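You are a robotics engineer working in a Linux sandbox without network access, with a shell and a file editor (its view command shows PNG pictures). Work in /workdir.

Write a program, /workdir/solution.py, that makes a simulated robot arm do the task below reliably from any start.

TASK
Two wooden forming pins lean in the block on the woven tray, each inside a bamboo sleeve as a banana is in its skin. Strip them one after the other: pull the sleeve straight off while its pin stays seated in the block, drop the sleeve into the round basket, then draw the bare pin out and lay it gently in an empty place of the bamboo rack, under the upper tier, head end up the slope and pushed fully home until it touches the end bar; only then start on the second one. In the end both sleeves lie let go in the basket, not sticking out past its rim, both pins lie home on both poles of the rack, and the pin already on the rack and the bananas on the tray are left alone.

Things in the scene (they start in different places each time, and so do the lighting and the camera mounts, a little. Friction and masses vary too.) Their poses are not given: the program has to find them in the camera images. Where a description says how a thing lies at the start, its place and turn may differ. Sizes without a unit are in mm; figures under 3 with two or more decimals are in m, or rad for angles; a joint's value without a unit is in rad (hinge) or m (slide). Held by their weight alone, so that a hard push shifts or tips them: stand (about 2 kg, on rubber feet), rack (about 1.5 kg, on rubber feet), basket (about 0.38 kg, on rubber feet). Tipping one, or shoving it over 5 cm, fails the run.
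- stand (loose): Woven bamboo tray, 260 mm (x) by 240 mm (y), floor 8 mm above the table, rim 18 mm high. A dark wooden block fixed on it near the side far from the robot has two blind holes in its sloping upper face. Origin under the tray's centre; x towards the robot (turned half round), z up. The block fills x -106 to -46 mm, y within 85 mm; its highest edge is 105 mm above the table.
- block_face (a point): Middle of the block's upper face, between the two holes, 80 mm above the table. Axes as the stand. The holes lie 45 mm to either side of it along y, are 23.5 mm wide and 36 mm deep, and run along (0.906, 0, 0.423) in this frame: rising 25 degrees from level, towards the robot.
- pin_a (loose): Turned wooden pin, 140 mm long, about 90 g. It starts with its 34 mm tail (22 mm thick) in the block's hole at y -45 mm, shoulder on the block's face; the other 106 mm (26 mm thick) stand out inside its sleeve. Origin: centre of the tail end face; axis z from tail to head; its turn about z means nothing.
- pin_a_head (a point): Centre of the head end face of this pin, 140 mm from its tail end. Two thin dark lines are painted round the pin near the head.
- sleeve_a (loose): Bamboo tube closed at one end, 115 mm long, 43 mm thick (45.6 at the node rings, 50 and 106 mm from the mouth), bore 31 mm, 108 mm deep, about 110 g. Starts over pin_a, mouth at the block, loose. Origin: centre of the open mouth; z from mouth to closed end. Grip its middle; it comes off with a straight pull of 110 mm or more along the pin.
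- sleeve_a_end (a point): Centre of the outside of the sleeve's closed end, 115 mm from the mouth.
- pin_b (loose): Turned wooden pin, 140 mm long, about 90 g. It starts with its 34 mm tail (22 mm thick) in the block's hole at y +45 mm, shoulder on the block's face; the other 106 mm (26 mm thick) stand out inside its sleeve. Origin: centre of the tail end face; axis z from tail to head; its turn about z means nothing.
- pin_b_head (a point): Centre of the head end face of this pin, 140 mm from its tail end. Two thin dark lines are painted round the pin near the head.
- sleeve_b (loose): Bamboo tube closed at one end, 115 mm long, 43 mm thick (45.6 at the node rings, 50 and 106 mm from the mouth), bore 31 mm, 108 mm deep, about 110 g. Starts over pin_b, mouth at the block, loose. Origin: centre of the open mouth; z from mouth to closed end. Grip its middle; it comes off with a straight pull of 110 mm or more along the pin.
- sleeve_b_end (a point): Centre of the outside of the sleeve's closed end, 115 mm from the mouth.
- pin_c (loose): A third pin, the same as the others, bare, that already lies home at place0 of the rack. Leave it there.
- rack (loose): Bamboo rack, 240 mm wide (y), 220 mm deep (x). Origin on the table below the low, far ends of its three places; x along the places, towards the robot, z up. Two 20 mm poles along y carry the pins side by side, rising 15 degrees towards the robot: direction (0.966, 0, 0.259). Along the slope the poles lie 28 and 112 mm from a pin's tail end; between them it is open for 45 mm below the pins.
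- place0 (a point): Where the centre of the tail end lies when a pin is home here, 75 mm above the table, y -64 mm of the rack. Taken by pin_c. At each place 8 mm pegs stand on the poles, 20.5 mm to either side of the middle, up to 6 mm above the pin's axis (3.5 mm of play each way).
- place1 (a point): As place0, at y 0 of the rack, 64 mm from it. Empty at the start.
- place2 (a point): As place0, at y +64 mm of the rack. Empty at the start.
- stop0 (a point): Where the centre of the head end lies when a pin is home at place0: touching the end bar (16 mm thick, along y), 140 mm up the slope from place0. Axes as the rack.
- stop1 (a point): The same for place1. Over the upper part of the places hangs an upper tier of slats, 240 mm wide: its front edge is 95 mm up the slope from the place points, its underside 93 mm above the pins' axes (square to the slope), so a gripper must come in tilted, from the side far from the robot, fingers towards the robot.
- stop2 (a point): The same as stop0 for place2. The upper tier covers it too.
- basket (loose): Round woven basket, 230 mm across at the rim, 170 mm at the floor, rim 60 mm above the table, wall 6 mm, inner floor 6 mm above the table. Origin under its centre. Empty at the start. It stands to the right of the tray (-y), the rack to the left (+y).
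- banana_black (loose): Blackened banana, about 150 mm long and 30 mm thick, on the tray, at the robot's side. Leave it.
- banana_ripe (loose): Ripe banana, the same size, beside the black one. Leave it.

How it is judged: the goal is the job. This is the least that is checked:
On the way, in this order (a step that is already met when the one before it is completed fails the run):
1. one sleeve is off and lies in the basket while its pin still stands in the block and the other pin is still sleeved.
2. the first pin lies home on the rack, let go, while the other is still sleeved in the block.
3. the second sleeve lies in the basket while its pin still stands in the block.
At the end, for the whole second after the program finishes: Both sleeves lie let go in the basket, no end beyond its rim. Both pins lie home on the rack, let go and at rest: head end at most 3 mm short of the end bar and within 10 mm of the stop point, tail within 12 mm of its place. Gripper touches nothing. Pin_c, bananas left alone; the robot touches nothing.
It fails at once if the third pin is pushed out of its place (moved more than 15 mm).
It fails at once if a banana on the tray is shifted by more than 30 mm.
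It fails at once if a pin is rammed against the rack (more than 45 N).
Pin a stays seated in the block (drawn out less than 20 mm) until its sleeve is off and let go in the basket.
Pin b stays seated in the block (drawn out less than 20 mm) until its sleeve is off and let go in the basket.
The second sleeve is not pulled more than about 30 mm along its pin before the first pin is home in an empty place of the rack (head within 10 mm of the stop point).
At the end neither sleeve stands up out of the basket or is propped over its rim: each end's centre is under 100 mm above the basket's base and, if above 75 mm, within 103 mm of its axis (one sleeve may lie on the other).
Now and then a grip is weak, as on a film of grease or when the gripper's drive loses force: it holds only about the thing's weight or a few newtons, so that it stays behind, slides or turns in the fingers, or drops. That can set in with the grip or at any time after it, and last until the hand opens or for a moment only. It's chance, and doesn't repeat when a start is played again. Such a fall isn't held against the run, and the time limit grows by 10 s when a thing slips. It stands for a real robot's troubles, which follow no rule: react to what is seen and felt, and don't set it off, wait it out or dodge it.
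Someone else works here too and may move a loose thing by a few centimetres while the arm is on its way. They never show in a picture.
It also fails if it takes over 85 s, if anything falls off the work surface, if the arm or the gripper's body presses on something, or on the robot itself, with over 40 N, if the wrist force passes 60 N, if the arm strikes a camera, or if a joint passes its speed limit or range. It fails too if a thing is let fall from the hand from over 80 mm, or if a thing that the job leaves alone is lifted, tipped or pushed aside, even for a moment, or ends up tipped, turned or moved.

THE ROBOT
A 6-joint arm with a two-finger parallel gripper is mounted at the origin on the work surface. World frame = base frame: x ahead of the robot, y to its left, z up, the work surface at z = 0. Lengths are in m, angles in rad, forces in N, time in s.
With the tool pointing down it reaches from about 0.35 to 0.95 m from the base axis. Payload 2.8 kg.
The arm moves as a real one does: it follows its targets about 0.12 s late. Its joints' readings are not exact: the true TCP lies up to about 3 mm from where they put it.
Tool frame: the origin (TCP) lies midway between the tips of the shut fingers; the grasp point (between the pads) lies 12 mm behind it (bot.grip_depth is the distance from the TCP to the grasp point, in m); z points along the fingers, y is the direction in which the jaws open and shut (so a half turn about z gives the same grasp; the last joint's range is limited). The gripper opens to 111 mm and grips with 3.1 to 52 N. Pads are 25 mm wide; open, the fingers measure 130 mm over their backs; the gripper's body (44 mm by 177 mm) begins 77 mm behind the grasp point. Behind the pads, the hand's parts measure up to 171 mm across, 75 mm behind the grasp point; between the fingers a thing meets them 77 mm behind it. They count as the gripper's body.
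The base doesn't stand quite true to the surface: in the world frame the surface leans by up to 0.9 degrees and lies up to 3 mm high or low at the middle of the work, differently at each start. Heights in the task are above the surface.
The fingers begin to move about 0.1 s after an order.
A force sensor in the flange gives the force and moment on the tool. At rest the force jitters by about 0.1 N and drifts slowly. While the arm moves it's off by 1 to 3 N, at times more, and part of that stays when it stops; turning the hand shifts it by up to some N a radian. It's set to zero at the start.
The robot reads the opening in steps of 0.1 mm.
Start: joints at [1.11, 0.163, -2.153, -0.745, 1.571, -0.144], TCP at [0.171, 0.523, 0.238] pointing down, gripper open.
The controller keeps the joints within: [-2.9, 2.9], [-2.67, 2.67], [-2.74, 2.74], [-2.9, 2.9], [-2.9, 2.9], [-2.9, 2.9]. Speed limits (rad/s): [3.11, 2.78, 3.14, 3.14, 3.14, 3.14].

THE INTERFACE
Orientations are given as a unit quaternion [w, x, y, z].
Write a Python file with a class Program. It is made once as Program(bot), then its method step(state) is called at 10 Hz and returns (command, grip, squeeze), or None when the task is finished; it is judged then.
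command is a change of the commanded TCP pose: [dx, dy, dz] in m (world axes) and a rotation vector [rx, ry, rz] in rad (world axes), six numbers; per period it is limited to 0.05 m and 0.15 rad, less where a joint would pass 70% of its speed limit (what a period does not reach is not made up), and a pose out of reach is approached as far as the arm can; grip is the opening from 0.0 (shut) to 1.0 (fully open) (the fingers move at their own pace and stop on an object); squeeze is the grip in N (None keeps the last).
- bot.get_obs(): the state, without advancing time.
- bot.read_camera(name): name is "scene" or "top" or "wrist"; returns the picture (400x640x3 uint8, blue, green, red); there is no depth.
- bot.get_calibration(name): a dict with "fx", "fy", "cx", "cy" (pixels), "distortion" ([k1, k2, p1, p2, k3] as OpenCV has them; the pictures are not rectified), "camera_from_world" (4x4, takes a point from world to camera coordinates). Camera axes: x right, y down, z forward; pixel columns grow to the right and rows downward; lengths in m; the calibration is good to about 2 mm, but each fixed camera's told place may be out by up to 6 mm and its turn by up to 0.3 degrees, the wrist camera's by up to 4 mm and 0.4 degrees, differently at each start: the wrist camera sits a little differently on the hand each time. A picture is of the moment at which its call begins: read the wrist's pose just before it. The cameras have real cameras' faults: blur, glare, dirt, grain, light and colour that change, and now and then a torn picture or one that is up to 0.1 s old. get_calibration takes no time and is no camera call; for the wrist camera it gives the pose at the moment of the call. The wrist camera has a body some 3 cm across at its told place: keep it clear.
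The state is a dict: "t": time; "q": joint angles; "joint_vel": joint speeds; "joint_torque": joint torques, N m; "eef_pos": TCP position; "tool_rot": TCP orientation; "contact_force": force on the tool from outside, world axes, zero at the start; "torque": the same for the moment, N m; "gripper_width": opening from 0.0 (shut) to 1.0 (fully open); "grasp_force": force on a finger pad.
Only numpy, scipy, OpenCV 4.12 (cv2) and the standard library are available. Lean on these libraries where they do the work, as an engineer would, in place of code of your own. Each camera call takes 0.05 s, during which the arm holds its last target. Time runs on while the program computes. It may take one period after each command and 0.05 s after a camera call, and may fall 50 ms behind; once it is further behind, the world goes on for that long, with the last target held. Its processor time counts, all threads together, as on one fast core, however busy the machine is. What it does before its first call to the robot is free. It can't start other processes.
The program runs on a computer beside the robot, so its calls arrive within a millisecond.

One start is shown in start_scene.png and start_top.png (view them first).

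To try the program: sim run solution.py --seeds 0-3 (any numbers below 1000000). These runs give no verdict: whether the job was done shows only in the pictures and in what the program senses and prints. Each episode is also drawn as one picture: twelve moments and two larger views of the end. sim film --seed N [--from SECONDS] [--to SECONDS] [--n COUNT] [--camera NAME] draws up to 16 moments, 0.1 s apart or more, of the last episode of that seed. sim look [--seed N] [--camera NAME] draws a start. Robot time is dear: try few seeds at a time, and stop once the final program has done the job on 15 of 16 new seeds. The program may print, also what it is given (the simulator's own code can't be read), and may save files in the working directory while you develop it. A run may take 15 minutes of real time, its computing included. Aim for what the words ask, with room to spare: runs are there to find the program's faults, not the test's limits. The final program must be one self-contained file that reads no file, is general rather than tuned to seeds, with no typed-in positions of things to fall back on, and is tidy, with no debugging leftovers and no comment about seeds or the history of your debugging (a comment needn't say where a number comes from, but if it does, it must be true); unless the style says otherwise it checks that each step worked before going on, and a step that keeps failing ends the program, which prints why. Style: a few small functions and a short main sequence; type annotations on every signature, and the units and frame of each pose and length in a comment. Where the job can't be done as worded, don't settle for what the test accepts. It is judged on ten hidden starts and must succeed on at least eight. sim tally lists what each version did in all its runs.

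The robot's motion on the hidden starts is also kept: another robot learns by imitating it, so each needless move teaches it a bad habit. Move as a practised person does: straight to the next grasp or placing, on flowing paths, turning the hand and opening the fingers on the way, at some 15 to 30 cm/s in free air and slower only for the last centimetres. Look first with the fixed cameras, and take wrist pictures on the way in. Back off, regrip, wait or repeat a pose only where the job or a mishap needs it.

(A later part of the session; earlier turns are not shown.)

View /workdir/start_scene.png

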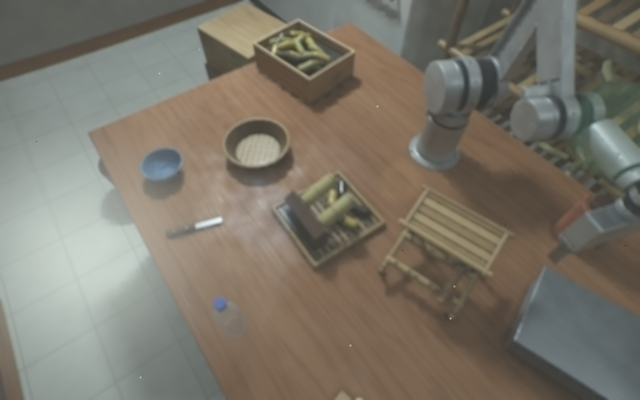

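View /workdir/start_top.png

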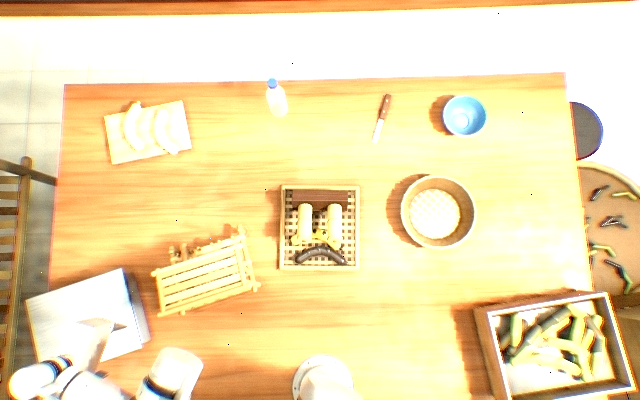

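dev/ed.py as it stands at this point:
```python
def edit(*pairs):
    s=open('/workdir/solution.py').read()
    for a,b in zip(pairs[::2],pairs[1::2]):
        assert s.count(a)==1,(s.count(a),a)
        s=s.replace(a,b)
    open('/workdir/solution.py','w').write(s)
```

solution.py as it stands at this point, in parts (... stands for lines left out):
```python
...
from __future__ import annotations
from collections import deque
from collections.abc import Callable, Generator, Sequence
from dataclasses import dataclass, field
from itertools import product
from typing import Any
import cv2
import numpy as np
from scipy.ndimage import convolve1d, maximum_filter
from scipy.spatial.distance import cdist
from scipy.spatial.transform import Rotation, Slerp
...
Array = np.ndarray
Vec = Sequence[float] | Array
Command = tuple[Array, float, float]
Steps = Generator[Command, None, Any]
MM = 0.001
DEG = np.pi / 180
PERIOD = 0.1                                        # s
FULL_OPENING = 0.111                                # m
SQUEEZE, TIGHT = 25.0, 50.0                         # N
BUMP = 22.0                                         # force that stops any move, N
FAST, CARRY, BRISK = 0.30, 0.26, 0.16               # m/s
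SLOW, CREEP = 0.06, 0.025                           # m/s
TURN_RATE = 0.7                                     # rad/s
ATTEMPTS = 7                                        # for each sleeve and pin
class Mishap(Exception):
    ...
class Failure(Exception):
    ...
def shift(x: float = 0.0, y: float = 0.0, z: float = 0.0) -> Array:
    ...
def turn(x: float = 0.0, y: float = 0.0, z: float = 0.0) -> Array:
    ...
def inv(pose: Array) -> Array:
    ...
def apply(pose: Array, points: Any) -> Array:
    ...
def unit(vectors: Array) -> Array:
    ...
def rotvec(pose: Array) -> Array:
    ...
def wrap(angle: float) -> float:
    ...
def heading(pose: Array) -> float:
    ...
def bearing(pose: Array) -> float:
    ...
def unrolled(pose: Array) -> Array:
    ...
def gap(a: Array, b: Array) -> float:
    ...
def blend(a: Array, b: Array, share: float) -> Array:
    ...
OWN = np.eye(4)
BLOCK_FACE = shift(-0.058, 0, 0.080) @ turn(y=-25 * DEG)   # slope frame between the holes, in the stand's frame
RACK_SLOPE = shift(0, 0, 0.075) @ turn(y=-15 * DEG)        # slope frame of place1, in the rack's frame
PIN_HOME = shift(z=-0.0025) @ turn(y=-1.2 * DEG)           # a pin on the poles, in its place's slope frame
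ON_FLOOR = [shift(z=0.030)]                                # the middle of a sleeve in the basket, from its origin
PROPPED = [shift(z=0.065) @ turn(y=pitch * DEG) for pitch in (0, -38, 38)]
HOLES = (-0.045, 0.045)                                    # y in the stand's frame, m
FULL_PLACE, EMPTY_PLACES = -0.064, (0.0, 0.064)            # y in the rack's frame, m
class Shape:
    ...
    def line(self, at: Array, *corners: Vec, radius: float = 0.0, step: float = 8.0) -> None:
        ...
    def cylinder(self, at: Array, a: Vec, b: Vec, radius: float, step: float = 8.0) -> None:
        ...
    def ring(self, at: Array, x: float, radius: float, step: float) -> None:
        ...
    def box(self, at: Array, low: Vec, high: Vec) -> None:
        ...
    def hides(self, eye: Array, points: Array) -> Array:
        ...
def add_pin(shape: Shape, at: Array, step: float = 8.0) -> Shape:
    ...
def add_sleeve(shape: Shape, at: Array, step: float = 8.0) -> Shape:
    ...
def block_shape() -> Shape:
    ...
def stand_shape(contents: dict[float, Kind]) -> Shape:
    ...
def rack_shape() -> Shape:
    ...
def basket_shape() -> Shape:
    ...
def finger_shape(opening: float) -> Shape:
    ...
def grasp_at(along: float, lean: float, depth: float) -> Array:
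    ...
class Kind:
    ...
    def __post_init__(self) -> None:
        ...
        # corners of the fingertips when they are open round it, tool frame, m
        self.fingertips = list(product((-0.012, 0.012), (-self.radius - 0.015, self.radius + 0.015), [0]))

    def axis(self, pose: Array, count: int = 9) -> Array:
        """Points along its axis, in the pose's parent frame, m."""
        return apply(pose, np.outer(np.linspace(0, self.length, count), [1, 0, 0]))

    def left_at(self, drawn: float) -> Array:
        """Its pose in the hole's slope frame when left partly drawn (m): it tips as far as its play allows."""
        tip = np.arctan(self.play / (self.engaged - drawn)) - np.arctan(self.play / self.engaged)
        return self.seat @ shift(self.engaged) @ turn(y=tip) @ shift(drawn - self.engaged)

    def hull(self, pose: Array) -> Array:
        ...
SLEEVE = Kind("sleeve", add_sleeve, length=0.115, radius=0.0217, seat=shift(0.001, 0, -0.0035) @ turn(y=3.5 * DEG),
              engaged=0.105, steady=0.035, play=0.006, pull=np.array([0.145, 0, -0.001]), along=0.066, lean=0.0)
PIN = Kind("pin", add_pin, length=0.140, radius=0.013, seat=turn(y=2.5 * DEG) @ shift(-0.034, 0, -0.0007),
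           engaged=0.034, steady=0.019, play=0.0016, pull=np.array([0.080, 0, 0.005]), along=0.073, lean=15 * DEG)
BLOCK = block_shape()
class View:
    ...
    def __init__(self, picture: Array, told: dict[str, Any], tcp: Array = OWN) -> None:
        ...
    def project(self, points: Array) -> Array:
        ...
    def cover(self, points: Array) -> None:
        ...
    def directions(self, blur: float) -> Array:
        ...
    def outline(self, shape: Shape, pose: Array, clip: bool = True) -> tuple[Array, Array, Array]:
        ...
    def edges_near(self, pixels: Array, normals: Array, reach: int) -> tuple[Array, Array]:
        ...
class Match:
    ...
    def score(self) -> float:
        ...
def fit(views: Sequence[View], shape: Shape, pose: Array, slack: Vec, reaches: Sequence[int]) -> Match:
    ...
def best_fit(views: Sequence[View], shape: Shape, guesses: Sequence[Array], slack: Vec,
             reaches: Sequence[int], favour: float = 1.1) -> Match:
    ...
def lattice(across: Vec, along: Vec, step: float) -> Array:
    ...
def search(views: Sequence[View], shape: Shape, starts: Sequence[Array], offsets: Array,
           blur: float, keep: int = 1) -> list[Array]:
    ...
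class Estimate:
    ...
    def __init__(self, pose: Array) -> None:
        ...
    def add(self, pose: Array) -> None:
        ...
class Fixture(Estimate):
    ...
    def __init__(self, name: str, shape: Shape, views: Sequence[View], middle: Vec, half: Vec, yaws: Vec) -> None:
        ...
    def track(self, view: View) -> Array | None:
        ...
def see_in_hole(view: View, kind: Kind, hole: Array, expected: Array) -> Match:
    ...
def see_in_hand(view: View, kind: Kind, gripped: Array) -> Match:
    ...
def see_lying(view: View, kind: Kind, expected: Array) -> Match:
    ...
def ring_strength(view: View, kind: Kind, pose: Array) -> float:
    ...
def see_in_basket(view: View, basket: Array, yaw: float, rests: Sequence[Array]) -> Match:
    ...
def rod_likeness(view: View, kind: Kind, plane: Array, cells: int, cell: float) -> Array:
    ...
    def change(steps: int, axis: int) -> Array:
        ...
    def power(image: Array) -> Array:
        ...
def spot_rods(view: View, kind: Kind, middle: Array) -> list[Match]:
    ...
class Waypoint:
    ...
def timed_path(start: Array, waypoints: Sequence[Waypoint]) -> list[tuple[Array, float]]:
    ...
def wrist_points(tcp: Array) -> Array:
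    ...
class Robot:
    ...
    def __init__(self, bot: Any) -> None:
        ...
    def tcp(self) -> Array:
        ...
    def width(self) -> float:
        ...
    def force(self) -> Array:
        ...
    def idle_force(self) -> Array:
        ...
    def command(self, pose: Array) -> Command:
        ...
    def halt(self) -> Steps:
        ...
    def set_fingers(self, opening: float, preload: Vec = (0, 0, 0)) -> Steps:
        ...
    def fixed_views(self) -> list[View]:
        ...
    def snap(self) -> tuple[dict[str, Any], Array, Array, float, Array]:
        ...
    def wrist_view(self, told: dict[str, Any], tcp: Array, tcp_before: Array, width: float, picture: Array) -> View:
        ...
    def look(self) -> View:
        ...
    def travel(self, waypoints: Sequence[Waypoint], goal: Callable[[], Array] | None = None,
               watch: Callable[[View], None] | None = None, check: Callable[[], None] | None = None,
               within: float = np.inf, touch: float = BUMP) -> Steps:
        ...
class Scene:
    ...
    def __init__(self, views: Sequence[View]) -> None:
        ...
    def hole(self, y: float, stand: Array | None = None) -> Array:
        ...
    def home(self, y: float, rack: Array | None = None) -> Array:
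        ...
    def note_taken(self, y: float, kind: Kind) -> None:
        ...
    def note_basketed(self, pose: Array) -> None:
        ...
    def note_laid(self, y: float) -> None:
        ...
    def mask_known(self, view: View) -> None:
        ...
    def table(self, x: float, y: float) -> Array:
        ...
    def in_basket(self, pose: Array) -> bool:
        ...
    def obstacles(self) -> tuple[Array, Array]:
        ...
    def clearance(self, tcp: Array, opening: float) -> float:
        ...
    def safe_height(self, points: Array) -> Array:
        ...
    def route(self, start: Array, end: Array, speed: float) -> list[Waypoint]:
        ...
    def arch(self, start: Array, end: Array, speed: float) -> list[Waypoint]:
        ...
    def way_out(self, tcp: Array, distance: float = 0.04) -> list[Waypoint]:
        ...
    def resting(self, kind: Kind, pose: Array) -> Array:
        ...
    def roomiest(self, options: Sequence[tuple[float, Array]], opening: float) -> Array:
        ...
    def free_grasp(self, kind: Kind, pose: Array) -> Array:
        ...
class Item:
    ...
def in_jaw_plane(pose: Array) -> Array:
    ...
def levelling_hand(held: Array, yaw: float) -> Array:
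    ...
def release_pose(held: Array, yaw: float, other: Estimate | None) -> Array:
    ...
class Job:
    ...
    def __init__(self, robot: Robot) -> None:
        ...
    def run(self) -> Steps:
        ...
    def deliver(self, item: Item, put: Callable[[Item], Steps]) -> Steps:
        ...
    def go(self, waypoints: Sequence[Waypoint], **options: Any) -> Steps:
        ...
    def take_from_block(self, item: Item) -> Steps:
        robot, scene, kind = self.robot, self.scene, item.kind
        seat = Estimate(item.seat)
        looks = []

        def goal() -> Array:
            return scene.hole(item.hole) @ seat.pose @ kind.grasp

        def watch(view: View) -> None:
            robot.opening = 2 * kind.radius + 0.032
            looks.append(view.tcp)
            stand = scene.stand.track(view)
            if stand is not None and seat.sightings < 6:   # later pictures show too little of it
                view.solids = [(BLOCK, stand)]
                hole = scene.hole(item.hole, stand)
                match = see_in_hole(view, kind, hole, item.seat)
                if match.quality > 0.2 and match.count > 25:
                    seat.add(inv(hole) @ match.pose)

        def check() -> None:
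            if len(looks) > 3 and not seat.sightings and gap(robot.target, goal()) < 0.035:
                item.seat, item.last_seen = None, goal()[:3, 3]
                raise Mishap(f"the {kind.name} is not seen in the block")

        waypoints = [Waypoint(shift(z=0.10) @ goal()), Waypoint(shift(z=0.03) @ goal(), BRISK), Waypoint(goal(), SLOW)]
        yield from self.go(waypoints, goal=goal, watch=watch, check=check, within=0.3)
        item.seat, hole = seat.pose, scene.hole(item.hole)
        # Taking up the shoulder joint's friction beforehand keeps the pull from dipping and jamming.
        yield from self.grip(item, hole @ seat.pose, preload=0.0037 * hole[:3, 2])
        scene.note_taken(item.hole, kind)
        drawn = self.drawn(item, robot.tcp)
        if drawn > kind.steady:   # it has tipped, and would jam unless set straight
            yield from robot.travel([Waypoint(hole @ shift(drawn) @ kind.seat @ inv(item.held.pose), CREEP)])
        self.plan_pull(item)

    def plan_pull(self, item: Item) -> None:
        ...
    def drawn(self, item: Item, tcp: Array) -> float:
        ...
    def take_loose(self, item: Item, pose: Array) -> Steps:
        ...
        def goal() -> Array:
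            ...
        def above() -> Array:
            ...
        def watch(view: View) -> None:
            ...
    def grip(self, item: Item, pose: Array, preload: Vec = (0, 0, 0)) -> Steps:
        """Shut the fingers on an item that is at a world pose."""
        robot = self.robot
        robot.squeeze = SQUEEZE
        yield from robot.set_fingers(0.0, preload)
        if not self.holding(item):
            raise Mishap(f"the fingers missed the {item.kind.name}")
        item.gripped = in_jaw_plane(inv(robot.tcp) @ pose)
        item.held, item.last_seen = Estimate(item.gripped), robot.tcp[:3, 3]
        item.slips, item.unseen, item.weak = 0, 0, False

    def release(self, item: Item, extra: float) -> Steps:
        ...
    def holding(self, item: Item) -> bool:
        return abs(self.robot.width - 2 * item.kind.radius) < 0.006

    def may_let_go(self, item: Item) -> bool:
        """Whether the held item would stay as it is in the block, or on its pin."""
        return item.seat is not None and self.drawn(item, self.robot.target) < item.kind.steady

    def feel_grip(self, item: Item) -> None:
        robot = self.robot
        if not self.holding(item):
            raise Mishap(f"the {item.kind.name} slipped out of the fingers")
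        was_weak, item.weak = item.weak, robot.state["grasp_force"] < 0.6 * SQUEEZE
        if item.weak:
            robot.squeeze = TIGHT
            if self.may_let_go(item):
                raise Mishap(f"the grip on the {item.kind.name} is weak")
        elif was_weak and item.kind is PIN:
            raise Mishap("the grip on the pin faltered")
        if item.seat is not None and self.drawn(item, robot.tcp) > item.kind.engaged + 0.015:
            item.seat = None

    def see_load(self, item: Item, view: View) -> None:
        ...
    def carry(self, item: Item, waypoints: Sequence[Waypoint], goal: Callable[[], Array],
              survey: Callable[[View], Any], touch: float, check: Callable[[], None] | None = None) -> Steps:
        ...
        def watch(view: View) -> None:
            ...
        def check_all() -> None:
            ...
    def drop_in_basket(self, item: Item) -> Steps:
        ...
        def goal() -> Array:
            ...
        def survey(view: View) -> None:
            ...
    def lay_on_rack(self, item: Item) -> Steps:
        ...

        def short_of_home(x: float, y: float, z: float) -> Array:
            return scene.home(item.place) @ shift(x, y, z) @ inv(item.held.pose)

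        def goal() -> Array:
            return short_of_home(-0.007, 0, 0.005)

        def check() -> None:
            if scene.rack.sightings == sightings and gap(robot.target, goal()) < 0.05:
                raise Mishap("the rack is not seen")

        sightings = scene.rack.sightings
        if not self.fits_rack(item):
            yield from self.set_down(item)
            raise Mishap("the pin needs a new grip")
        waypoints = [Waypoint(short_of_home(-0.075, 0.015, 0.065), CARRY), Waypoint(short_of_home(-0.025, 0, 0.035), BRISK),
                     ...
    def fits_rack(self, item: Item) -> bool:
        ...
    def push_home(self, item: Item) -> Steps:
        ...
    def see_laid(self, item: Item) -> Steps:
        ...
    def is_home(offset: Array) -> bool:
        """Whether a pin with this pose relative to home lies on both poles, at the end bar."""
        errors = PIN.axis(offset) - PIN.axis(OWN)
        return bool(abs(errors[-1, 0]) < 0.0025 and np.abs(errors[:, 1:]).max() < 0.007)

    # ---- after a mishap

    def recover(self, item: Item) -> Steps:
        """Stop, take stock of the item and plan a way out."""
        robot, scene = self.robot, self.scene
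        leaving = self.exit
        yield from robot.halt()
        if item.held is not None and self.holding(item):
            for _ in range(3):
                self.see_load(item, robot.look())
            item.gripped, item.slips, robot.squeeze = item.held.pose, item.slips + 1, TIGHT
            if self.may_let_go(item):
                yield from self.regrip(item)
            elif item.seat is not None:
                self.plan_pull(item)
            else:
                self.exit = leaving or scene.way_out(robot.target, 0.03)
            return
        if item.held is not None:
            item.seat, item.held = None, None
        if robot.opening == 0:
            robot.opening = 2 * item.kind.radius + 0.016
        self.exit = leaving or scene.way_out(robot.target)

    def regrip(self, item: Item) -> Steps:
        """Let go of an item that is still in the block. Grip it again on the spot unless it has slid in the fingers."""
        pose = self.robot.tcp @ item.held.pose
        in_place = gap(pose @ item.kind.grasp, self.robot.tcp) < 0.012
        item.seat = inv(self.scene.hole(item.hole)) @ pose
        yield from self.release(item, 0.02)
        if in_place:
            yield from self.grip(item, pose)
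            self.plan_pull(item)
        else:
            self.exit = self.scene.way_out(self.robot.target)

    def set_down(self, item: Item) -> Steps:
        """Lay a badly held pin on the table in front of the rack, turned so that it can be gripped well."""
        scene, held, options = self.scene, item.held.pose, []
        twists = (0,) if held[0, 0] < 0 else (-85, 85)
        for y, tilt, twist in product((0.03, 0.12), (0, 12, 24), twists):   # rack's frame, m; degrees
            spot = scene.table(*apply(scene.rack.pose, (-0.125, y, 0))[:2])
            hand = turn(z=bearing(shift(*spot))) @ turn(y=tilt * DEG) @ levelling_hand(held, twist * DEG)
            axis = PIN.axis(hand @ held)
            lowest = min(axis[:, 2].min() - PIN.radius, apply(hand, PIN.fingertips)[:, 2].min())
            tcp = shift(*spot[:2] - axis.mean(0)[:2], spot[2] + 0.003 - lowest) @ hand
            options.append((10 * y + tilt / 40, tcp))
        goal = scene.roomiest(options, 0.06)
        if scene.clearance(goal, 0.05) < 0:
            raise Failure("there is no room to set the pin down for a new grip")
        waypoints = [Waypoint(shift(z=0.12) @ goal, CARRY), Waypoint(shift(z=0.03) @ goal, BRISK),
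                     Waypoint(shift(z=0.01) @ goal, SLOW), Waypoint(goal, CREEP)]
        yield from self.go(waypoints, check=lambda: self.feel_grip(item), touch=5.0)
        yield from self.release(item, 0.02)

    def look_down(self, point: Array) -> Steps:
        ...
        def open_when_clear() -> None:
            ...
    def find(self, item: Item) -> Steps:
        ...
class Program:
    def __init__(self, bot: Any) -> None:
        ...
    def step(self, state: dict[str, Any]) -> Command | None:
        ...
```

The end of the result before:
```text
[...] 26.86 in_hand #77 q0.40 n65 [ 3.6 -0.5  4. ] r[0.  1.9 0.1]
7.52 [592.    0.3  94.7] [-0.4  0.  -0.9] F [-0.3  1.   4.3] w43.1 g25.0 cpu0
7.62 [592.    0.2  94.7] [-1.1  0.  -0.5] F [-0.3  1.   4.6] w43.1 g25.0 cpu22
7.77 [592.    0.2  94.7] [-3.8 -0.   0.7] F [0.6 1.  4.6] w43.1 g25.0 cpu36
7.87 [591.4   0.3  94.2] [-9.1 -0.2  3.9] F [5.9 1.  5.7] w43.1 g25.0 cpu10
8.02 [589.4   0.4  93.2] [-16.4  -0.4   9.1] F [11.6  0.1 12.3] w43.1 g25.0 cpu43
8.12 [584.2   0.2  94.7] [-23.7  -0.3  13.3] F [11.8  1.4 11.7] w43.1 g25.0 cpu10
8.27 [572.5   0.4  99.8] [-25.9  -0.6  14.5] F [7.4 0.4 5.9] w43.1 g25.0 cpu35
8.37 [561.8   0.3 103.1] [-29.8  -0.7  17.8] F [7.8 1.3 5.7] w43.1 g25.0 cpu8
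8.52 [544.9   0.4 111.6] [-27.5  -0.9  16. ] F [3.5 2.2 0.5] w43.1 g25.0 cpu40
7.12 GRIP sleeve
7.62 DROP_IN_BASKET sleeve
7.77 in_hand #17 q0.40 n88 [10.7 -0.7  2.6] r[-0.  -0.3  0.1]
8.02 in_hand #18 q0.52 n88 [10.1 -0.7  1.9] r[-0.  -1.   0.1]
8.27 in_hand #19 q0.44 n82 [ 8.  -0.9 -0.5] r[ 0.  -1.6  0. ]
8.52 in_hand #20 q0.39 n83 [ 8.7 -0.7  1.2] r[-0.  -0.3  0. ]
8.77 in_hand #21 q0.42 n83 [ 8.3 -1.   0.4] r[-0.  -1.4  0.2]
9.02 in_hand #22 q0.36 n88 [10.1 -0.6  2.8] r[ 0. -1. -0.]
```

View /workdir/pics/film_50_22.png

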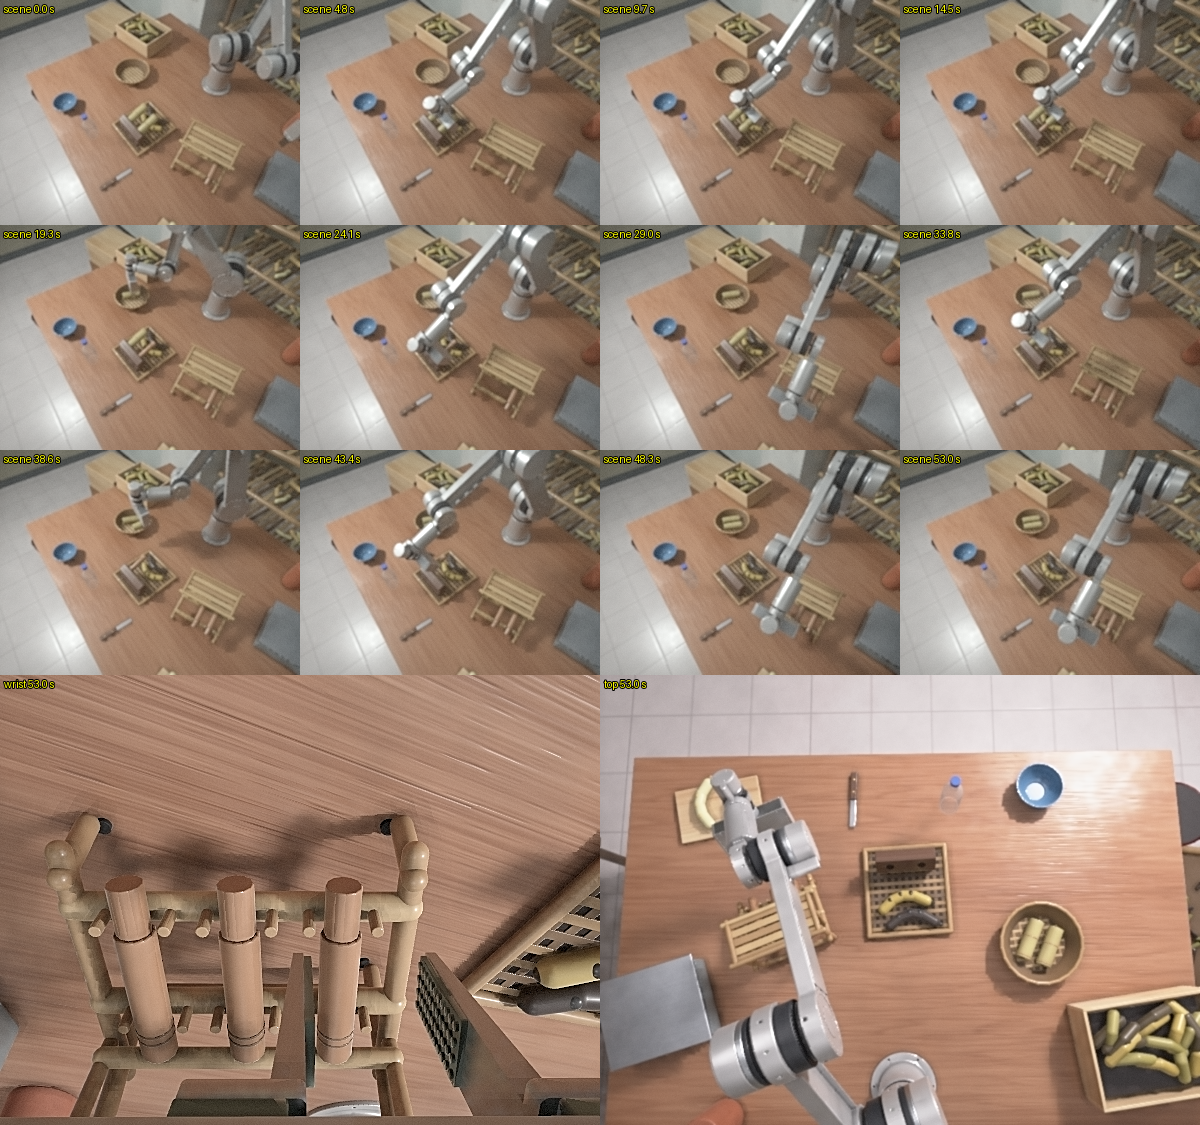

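```bash
cd /workdir/dev && cat > e29.py <<'E'
from ed import edit
s=open('/workdir/solution.py').read()
a=s.index('    def recover(');b=s.index('    def set_down(')
s=s[:a]+'''    def recover(self, item: Item) -> Steps:
        """Take stock of the item and plan how to go on. One that is still in the block is let go, for a new grip."""
        robot, scene = self.robot, self.scene
        if not self.may_let_go(item):
            yield from robot.halt()
            if self.holding(item):
                for _ in range(3):
                    self.see_load(item, robot.look())
                item.gripped, item.slips, robot.squeeze = item.held.pose, item.slips + 1, TIGHT
        if self.may_let_go(item):
            item.seat = item.kind.left_at(max(self.drawn(item, robot.target), 0))
            yield from self.release(item, 0.02)
        elif self.holding(item) and item.seat is not None:
            self.plan_pull(item)
        else:
            if item.held is not None and not self.holding(item):
                item.seat = item.held = None
            if item.held is None and robot.opening == 0:
                robot.opening = 2 * item.kind.radius + 0.016
            self.exit = self.exit or scene.way_out(robot.target)

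'''+s[b:]
open('/workdir/solution.py','w').write(s)
edit(
'''        waypoints = [Waypoint(shift(z=0.10) @ goal()), Waypoint(shift(z=0.03) @ goal(), BRISK), Waypoint(goal(), SLOW)]
        yield from self.go(waypoints, goal=goal, watch=watch, check=check, within=0.3)
''','''        if not self.exit and gap(robot.target, goal()) < 0.06:   # the open fingers are still round it
            watch(robot.look())
            watch(robot.look())
            yield from robot.travel([Waypoint(goal(), SLOW)])
        else:
            waypoints = [Waypoint(shift(z=0.10) @ goal()), Waypoint(shift(z=0.03) @ goal(), BRISK),
                         Waypoint(goal(), SLOW)]
            robot.next_opening = 2 * kind.radius + 0.032
            yield from self.go(waypoints, goal=goal, watch=watch, check=check, within=0.3)
'''.replace("            robot.next_opening = 2 * kind.radius + 0.032\n",""),
'''            robot.opening = 2 * kind.radius + 0.032
            looks.append(view.tcp)
''','''            looks.append(view.tcp)
''',
'''        def check() -> None:
            if len(looks) > 3''','''        def check() -> None:
            if looks:
                robot.opening = 2 * kind.radius + 0.032
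            if len(looks) > 3''',
'''        if not self.holding(item):
            raise Mishap(f"the fingers missed the {item.kind.name}")
''','''        if not item.kind.fills(robot.width):
            raise Mishap(f"the fingers missed the {item.kind.name}")
''',
'''        return abs(self.robot.width - 2 * item.kind.radius) < 0.006
''','''        return item.held is not None and item.kind.fills(self.robot.width)
''',
'''        return item.seat is not None and self.drawn(item, self.robot.target) < item.kind.steady
''','''        return self.holding(item) and item.seat is not None and self.drawn(item, self.robot.target) < item.kind.steady
''',
'''    def left_at(self''','''    def fills(self, width: float) -> bool:
        """Whether fingers that have stopped at this opening (m) are on it."""
        return abs(width - 2 * self.radius) < 0.006

    def left_at(self''',
)
E
python3 e29.py; cd ..; (cat solution.py dev/wrap.py; echo "RANGES={0:(0,.45),1:(0,.25),2:(0,.3),3:(0,.2)}"; cat dev/weak.py) > dev/runi.py; sim run dev/runi.py --seeds 22,26;  (cat solution.py dev/wrap.py; echo "RANGES=[(1.3,3.4),(0.7,3.0)];ITEMS=[0,1,2,3];NDROP=1"; cat dev/inj.py) > dev/runi.py; sim run dev/runi.py --seeds 27-30; sim tally | tail -3
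```

```text
seed 22: ran (50.08 s, 0.33 s of it while the program computed)
  peaks (forces smoothed over 0.04 s; joint_speed as a share of its limit): {'wrist_N': 10.12, 'joint_speed': 0.38}
  printed:
    log 20762_6731
    WEAK sleeve at 5.5 (+0.3)
    5.6 s: the grip on the sleeve is weak
    WEAK pin at 17.7 (+0.1)
    17.8 s: the grip on the pin is weak
    WEAK sleeve at 29.9 (+0.1)
    30.0 s: the grip on the sleeve is weak
    WEAK pin at 40.5 (+0.0)
    40.6 s: the grip on the pin is weak
    late [(0.0, 0.57), (6.1, 0.2), (18.2, 0.2), (30.4, 0.2), (41.0, 0.2)]
    t 48.8 weak [] laid [[-0.6, -0.5, 0.2], [0.4, -0.4, -0.1]]
seed 26: ran (48.76 s, 0.41 s of it while the program computed)
  peaks (forces smoothed over 0.04 s; joint_speed as a share of its limit): {'wrist_N': 9.06, 'joint_speed': 0.47}
  printed:
    log 20762_6733
    WEAK sleeve at 5.6 (+0.4)
    5.7 s: the grip on the sleeve is weak
    WEAK pin at 16.9 (+0.1)
    17.0 s: the grip on the pin is weak
    WEAK sleeve at 29.0 (+0.2)
    29.1 s: the grip on the sleeve is weak
    WEAK pin at 39.3 (+0.0)
    39.4 s: the grip on the pin is weak
    late [(0.0, 0.66), (6.2, 0.2), (17.4, 0.2), (29.5, 0.2), (34.9, 0.2), (39.8, 0.2)]
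    t 47.5 weak [] laid [[-0.2, 0.9, -0.1], [-0.1, -0.0, 0.3]]
seed 22 drawn, picture: /workdir/pics/film_52_22.png
seed 26 drawn, picture: /workdir/pics/film_52_26.png
2 run
seed 27: ran (55.42 s, 3.07 s of it while the program computed)
  peaks (forces smoothed over 0.04 s; joint_speed as a share of its limit): {'wrist_N': 13.7, 'joint_speed': 0.46}; upsets: ['basket was moved 32 mm at 7.6 s']
  printed:
    log 21019_23404
    INJECT drop pin at 36.0 (+2.4)
    36.7 s: the pin slipped out of the fingers
    late [(0.0, 0.6), (39.1, 1.06), (41.4, 1.1), (43.7, 1.06), (46.2, 0.2)]
    t 54.1 weak [36.3, 36.5] laid [[-0.3, 0.7, -0.2], [0.3, -0.3, 0.6]]
seed 28: ran (52.09 s, 5.09 s of it while the program computed)
  peaks (forces smoothed over 0.04 s; joint_speed as a share of its limit): {'wrist_N': 7.06, 'joint_speed': 0.37}
  printed:
    log 21019_23406
    INJECT drop pin at 36.2 (+1.3)
    36.7 s: the pin slipped out of the fingers
    Stopped: the lost pin is not to be found
    late [(0.0, 0.56), (39.0, 1.06), (41.2, 1.02), (43.7, 1.24), (46.3, 1.09)]
    t 49.8 weak [36.4, 36.5] laid [[-0.3, 0.4, -0.1]]
seed 29: ran (56.77 s, 3.17 s of it while the program computed)
  peaks (forces smoothed over 0.04 s; joint_speed as a share of its limit): {'wrist_N': 10.85, 'joint_speed': 0.36}
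  printed:
    log 21019_23412
    INJECT drop pin at 37.2 (+2.4)
    37.8 s: the pin slipped out of the fingers
    late [(0.0, 0.77), (40.3, 0.85), (42.4, 1.09), (45.0, 1.21), (47.4, 0.2)]
    t 55.5 weak [37.4, 37.6] laid [[-0.6, 0.2, -0.2], [0.4, -0.3, 0.1]]
seed 30: ran (44.55 s, 1.8 s of it while the program computed)
  peaks (forces smoothed over 0.04 s; joint_speed as a share of its limit): {'wrist_N': 31.69, 'joint_speed': 0.33}
  printed:
    log 21019_23409
    INJECT drop sleeve at 28.0 (+3.1)
    28.6 s: the hand ran into something
    29.1 s: the hand ran into something
    29.6 s: the hand ran into something
    late [(0.0, 0.66), (31.6, 1.48), (42.0, 0.21)]
    t 43.2 weak [28.2, 28.3] laid [[-0.1, 0.2, 0.2], [0.2, -0.3, 0.0]]
seed 27 drawn, picture: /workdir/pics/film_56_27.png
seed 28 drawn, picture: /workdir/pics/film_56_28.png
seed 29 drawn, picture: /workdir/pics/film_56_29.png
seed 30 drawn, picture: /workdir/pics/film_56_30.png
4 run
version 13, dev/runi.py: 2 runs, on seeds 22,26; peak wrist force 10 N, highest fall 7 mm, largest shift of a thing to be left alone 0 mm
version 14, dev/runi.py: 4 runs, on seeds 27-30; peak wrist force 32 N, highest fall 130 mm, largest shift of a thing to be left alone 12 mm
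The program as it stands hasn't run.
```

```bash
cd /workdir/dev && for f in 21019_23404 21019_23406 21019_23412; do python3 show.py e $f 35 50 _rods FIND RECOVER TAKE_LOOSE| awk '!s[$3]++ || $2!="_rods"'; done; python3 show.py s 21019_23409 27.8 30.6; python3 t7.py 21019_23404 21019_23406:$(python3 show.py e 21019_23406 35 50 _rods | awk '{print substr($3,2)}' | uniq | paste -sd:) 21019_23412
```

View /workdir/pics/z.png

View /workdir/pics/film_56_30.png

```text
36.70 RECOVER pin
37.10 FIND pin
39.10 _rods #111 q0.17 n135 [759.  181.5  17.5] yaw 207.3 tilt [1.9 0.9]
41.36 _rods #112 q0.15 n125 [544.7 205.8  -0.7] yaw 269.7 tilt [ 0.  24.1]
43.66 _rods #113 q0.21 n135 [761.7 179.3  20.1] yaw 209.3 tilt [-2.4 -1.4]
43.66 TAKE_LOOSE pin
36.66 RECOVER pin
37.06 FIND pin
38.96 _rods #113 q0.12 n46 [506.6 330.1 -12.7] yaw 190.4 tilt [31.3  5.5]
41.22 _rods #114 q0.11 n128 [602.3 -21.4  52.9] yaw 188.6 tilt [-3.2 -0.5]
43.73 _rods #115 q0.10 n132 [488.4 200.6  36.6] yaw 11.3 tilt [-12.3  -2.2]
46.27 _rods #116 q0.10 n80 [563.7 109.5   4.3] yaw 34.7 tilt [-10.6  -7.4]
49.77 _rods #117 q0.13 n122 [711.3 -24.8 -12.7] yaw 187.6 tilt [16.5  1.5]
37.82 RECOVER pin
38.22 FIND pin
40.32 _rods #116 q0.15 n125 [621.3 312.5  30.3] yaw 194.5 tilt [-12.9  -3.5]
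42.37 _rods #117 q0.15 n97 [598.  308.8  26.5] yaw 200.0 tilt [7.3 2.7]
44.96 _rods #118 q0.21 n135 [622.3 319.9  11.7] yaw 199.2 tilt [1.3 0.5]
44.96 TAKE_LOOSE pin
27.81 [ 488.8 -347.    96.9] [  4.7  -7.  -26.6] F [ 1.5  0.7 -1.4] w43.1 g25.0 cpu13
27.96 [ 492.9 -352.2   85.4] [  1.2  -1.  -26.7] F [ 2.2  0.4 -1.7] w43.1 g25.0 cpu121
28.06 [ 494.1 -353.6   74.4] [  0.4   0.9 -24.2] F [ 2.5 -0.3 -1.6] w43.1 g25.0 cpu14
28.21 [ 496.1 -354.6   59.8] [ -1.8   2.  -18.7] F [2.2 0.2 0.1] w47.1 g0.0 cpu133
28.31 [ 497.4 -355.1   54.6] [ -3.1   2.7 -15.2] F [ 2.3 -0.4  0.8] w47.4 g0.0 cpu9
28.46 [ 495.2 -353.    42.2] [-0.8 -1.2  2.6] F [-3.7 -8.9 18.8] w34.1 g11.6 cpu163
28.56 [ 495.3 -354.5   42. ] [-0.9  0.3  2.8] F [-10.4   6.3  28.5] w31.0 g40.9 cpu0
28.66 [ 495.6 -354.9   43.1] [-1.1  0.6  1.7] F [-8.4  7.1 20.3] w28.4 g37.9 cpu0
28.76 [ 496.2 -355.4   45. ] [-1.7  1.1 -0.2] F [-8.6  8.9 25.3] w23.3 g39.8 cpu0
28.86 [ 496.3 -355.5   45.3] [-1.8  1.2 -0.5] F [-8.6  7.1 24.3] w22.3 g39.4 cpu0
28.96 [ 496.3 -355.5   45.3] [-1.2  0.8  2.7] F [-8.5  7.  24.1] w22.3 g39.4 cpu3
29.06 [ 496.3 -355.5   45.3] [-1.1  0.8  2.7] F [-8.3  6.7 23.8] w22.3 g39.3 cpu0
29.16 [ 495.5 -354.3   44.7] [-0.3 -0.4  3.3] F [ 2.5 -0.6 -0.5] w30.0 g0.0 cpu0
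29.26 [ 494.8 -353.7   44.6] [ 0.3 -1.   3.4] F [ 1.7 -0.4 -0.3] w41.8 g0.0 cpu0
29.36 [ 495.1 -353.9   46.1] [ 0.1 -0.8  1.9] F [ 2.7  0.1 -0.5] w54.0 g0.0 cpu0
29.46 [ 495.4 -354.3   47.7] [ 1.1 -0.4 -2.7] F [ 2.2 -0.  -0.7] w58.8 g0.0 cpu4
29.56 [ 495.6 -354.4   48.2] [ 1.  -0.3 -3.3] F [ 2.   0.3 -0.7] w59.3 g0.0 cpu0
29.66 [ 495.8 -354.6   48.5] [ 0.7 -0.1 -3.6] F [ 2.5 -0.5  0.2] w59.3 g0.0 cpu1
29.76 [ 496.  -354.9   48.4] [ 0.5  0.1 -3.4] F [ 2.   0.1 -0.3] w59.3 g0.0 cpu0
29.86 [ 495.6 -354.5   46.8] [ 0.9 -0.3 -1.9] F [ 1.7 -0.6 -0.3] w59.3 g0.0 cpu0
29.96 [ 495.3 -354.2   45.6] [ 1.2 -0.5  1.6] F [ 2.1 -1.2  0.1] w59.3 g0.0 cpu1
30.06 [ 495.2 -354.1   45.2] [ 1.2 -0.6  7.7] F [ 2.3 -0.9 -0.2] w59.3 g0.0 cpu0
30.16 [ 495.2 -354.1   45.3] [ 1.6 -0.6 18.8] F [ 1.9 -0.7 -0.9] w59.3 g0.0 cpu0
30.26 [ 494.7 -353.6   48.3] [ 3.8 -1.6 32.8] F [ 2.5  0.1 -1.9] w59.3 g0.0 cpu0
30.36 [ 494.7 -353.6   59.2] [ 7.6 -2.7 44.3] F [ 2.4  0.2 -1.3] w59.3 g0.0 cpu0
30.46 [ 496.3 -355.1   76.7] [11.8 -3.1 52.4] F [ 2.6 -0.7 -0.7] w59.3 g0.0 cpu0
30.56 [ 499.4 -357.7   98.8] [15.9 -2.8 58.2] F [ 2.4 -0.7  0.1] w59.3 g0.0 cpu0
21019_23404 111 2.3s 0.14 [759.  181.6  17.9] yaw 207.2 tilt [2.1 1. ] grasp [ 0.   0.  -6.8] r[ 0. -0.  0.] room 26
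21019_23404 112 2.4s 0.11 [543.5 204.4  -4.3] yaw 269.1 tilt [-0.  24.5] grasp [-43.5   0.    3.8] r[ 54.1   0.  171.7] room 17
21019_23406 113 2.1s 0.07 [531.4 -53.   32.2] yaw 266.4 tilt [  0.  -13.7] grasp [ 0.   0.  -6.8] r[-0. -0. -0.] room 42
21019_23406 114 2.2s 0.09 [602.4 -22.   51.4] yaw 189.0 tilt [-3.7 -0.6] grasp [ 0.   0.  -6.8] r[-0.  0. -0.] room 13
21019_23406 115 2.2s 0.08 [487.9 199.6  34.7] yaw 12.4 tilt [-15.  -4.] grasp [  1.6   1.3 -10. ] r[ -23.2  -18.5 -176. ] room 9
21019_23406 116 2.3s 0.07 [669.8 183.5  53.2] yaw 215.4 tilt [-23.5 -16.4] grasp [ 0.  -0.  -6.8] r[-0.  0. -0.] room 0
21019_23406 117 1.9s 0.10 [709.2 -25.3 -11.9] yaw 187.6 tilt [27.   2.3] grasp [-45.2   0.    8.5] r[ 0. 15.  0.] room 9
21019_23412 116 2.2s 0.12 [620.7 314.2  24.9] yaw 195.2 tilt [-10.8  -4.1] grasp [-1.8 -0.  -9.3] r[  0. -15.   0.] room 33
21019_23412 117 2.1s 0.11 [470.6 261.8  68.2] yaw 17.4 tilt [9.7 2.5] grasp [ 3.1  0.  -4.4] r[ 23.5   0.  178.5] room 13
```

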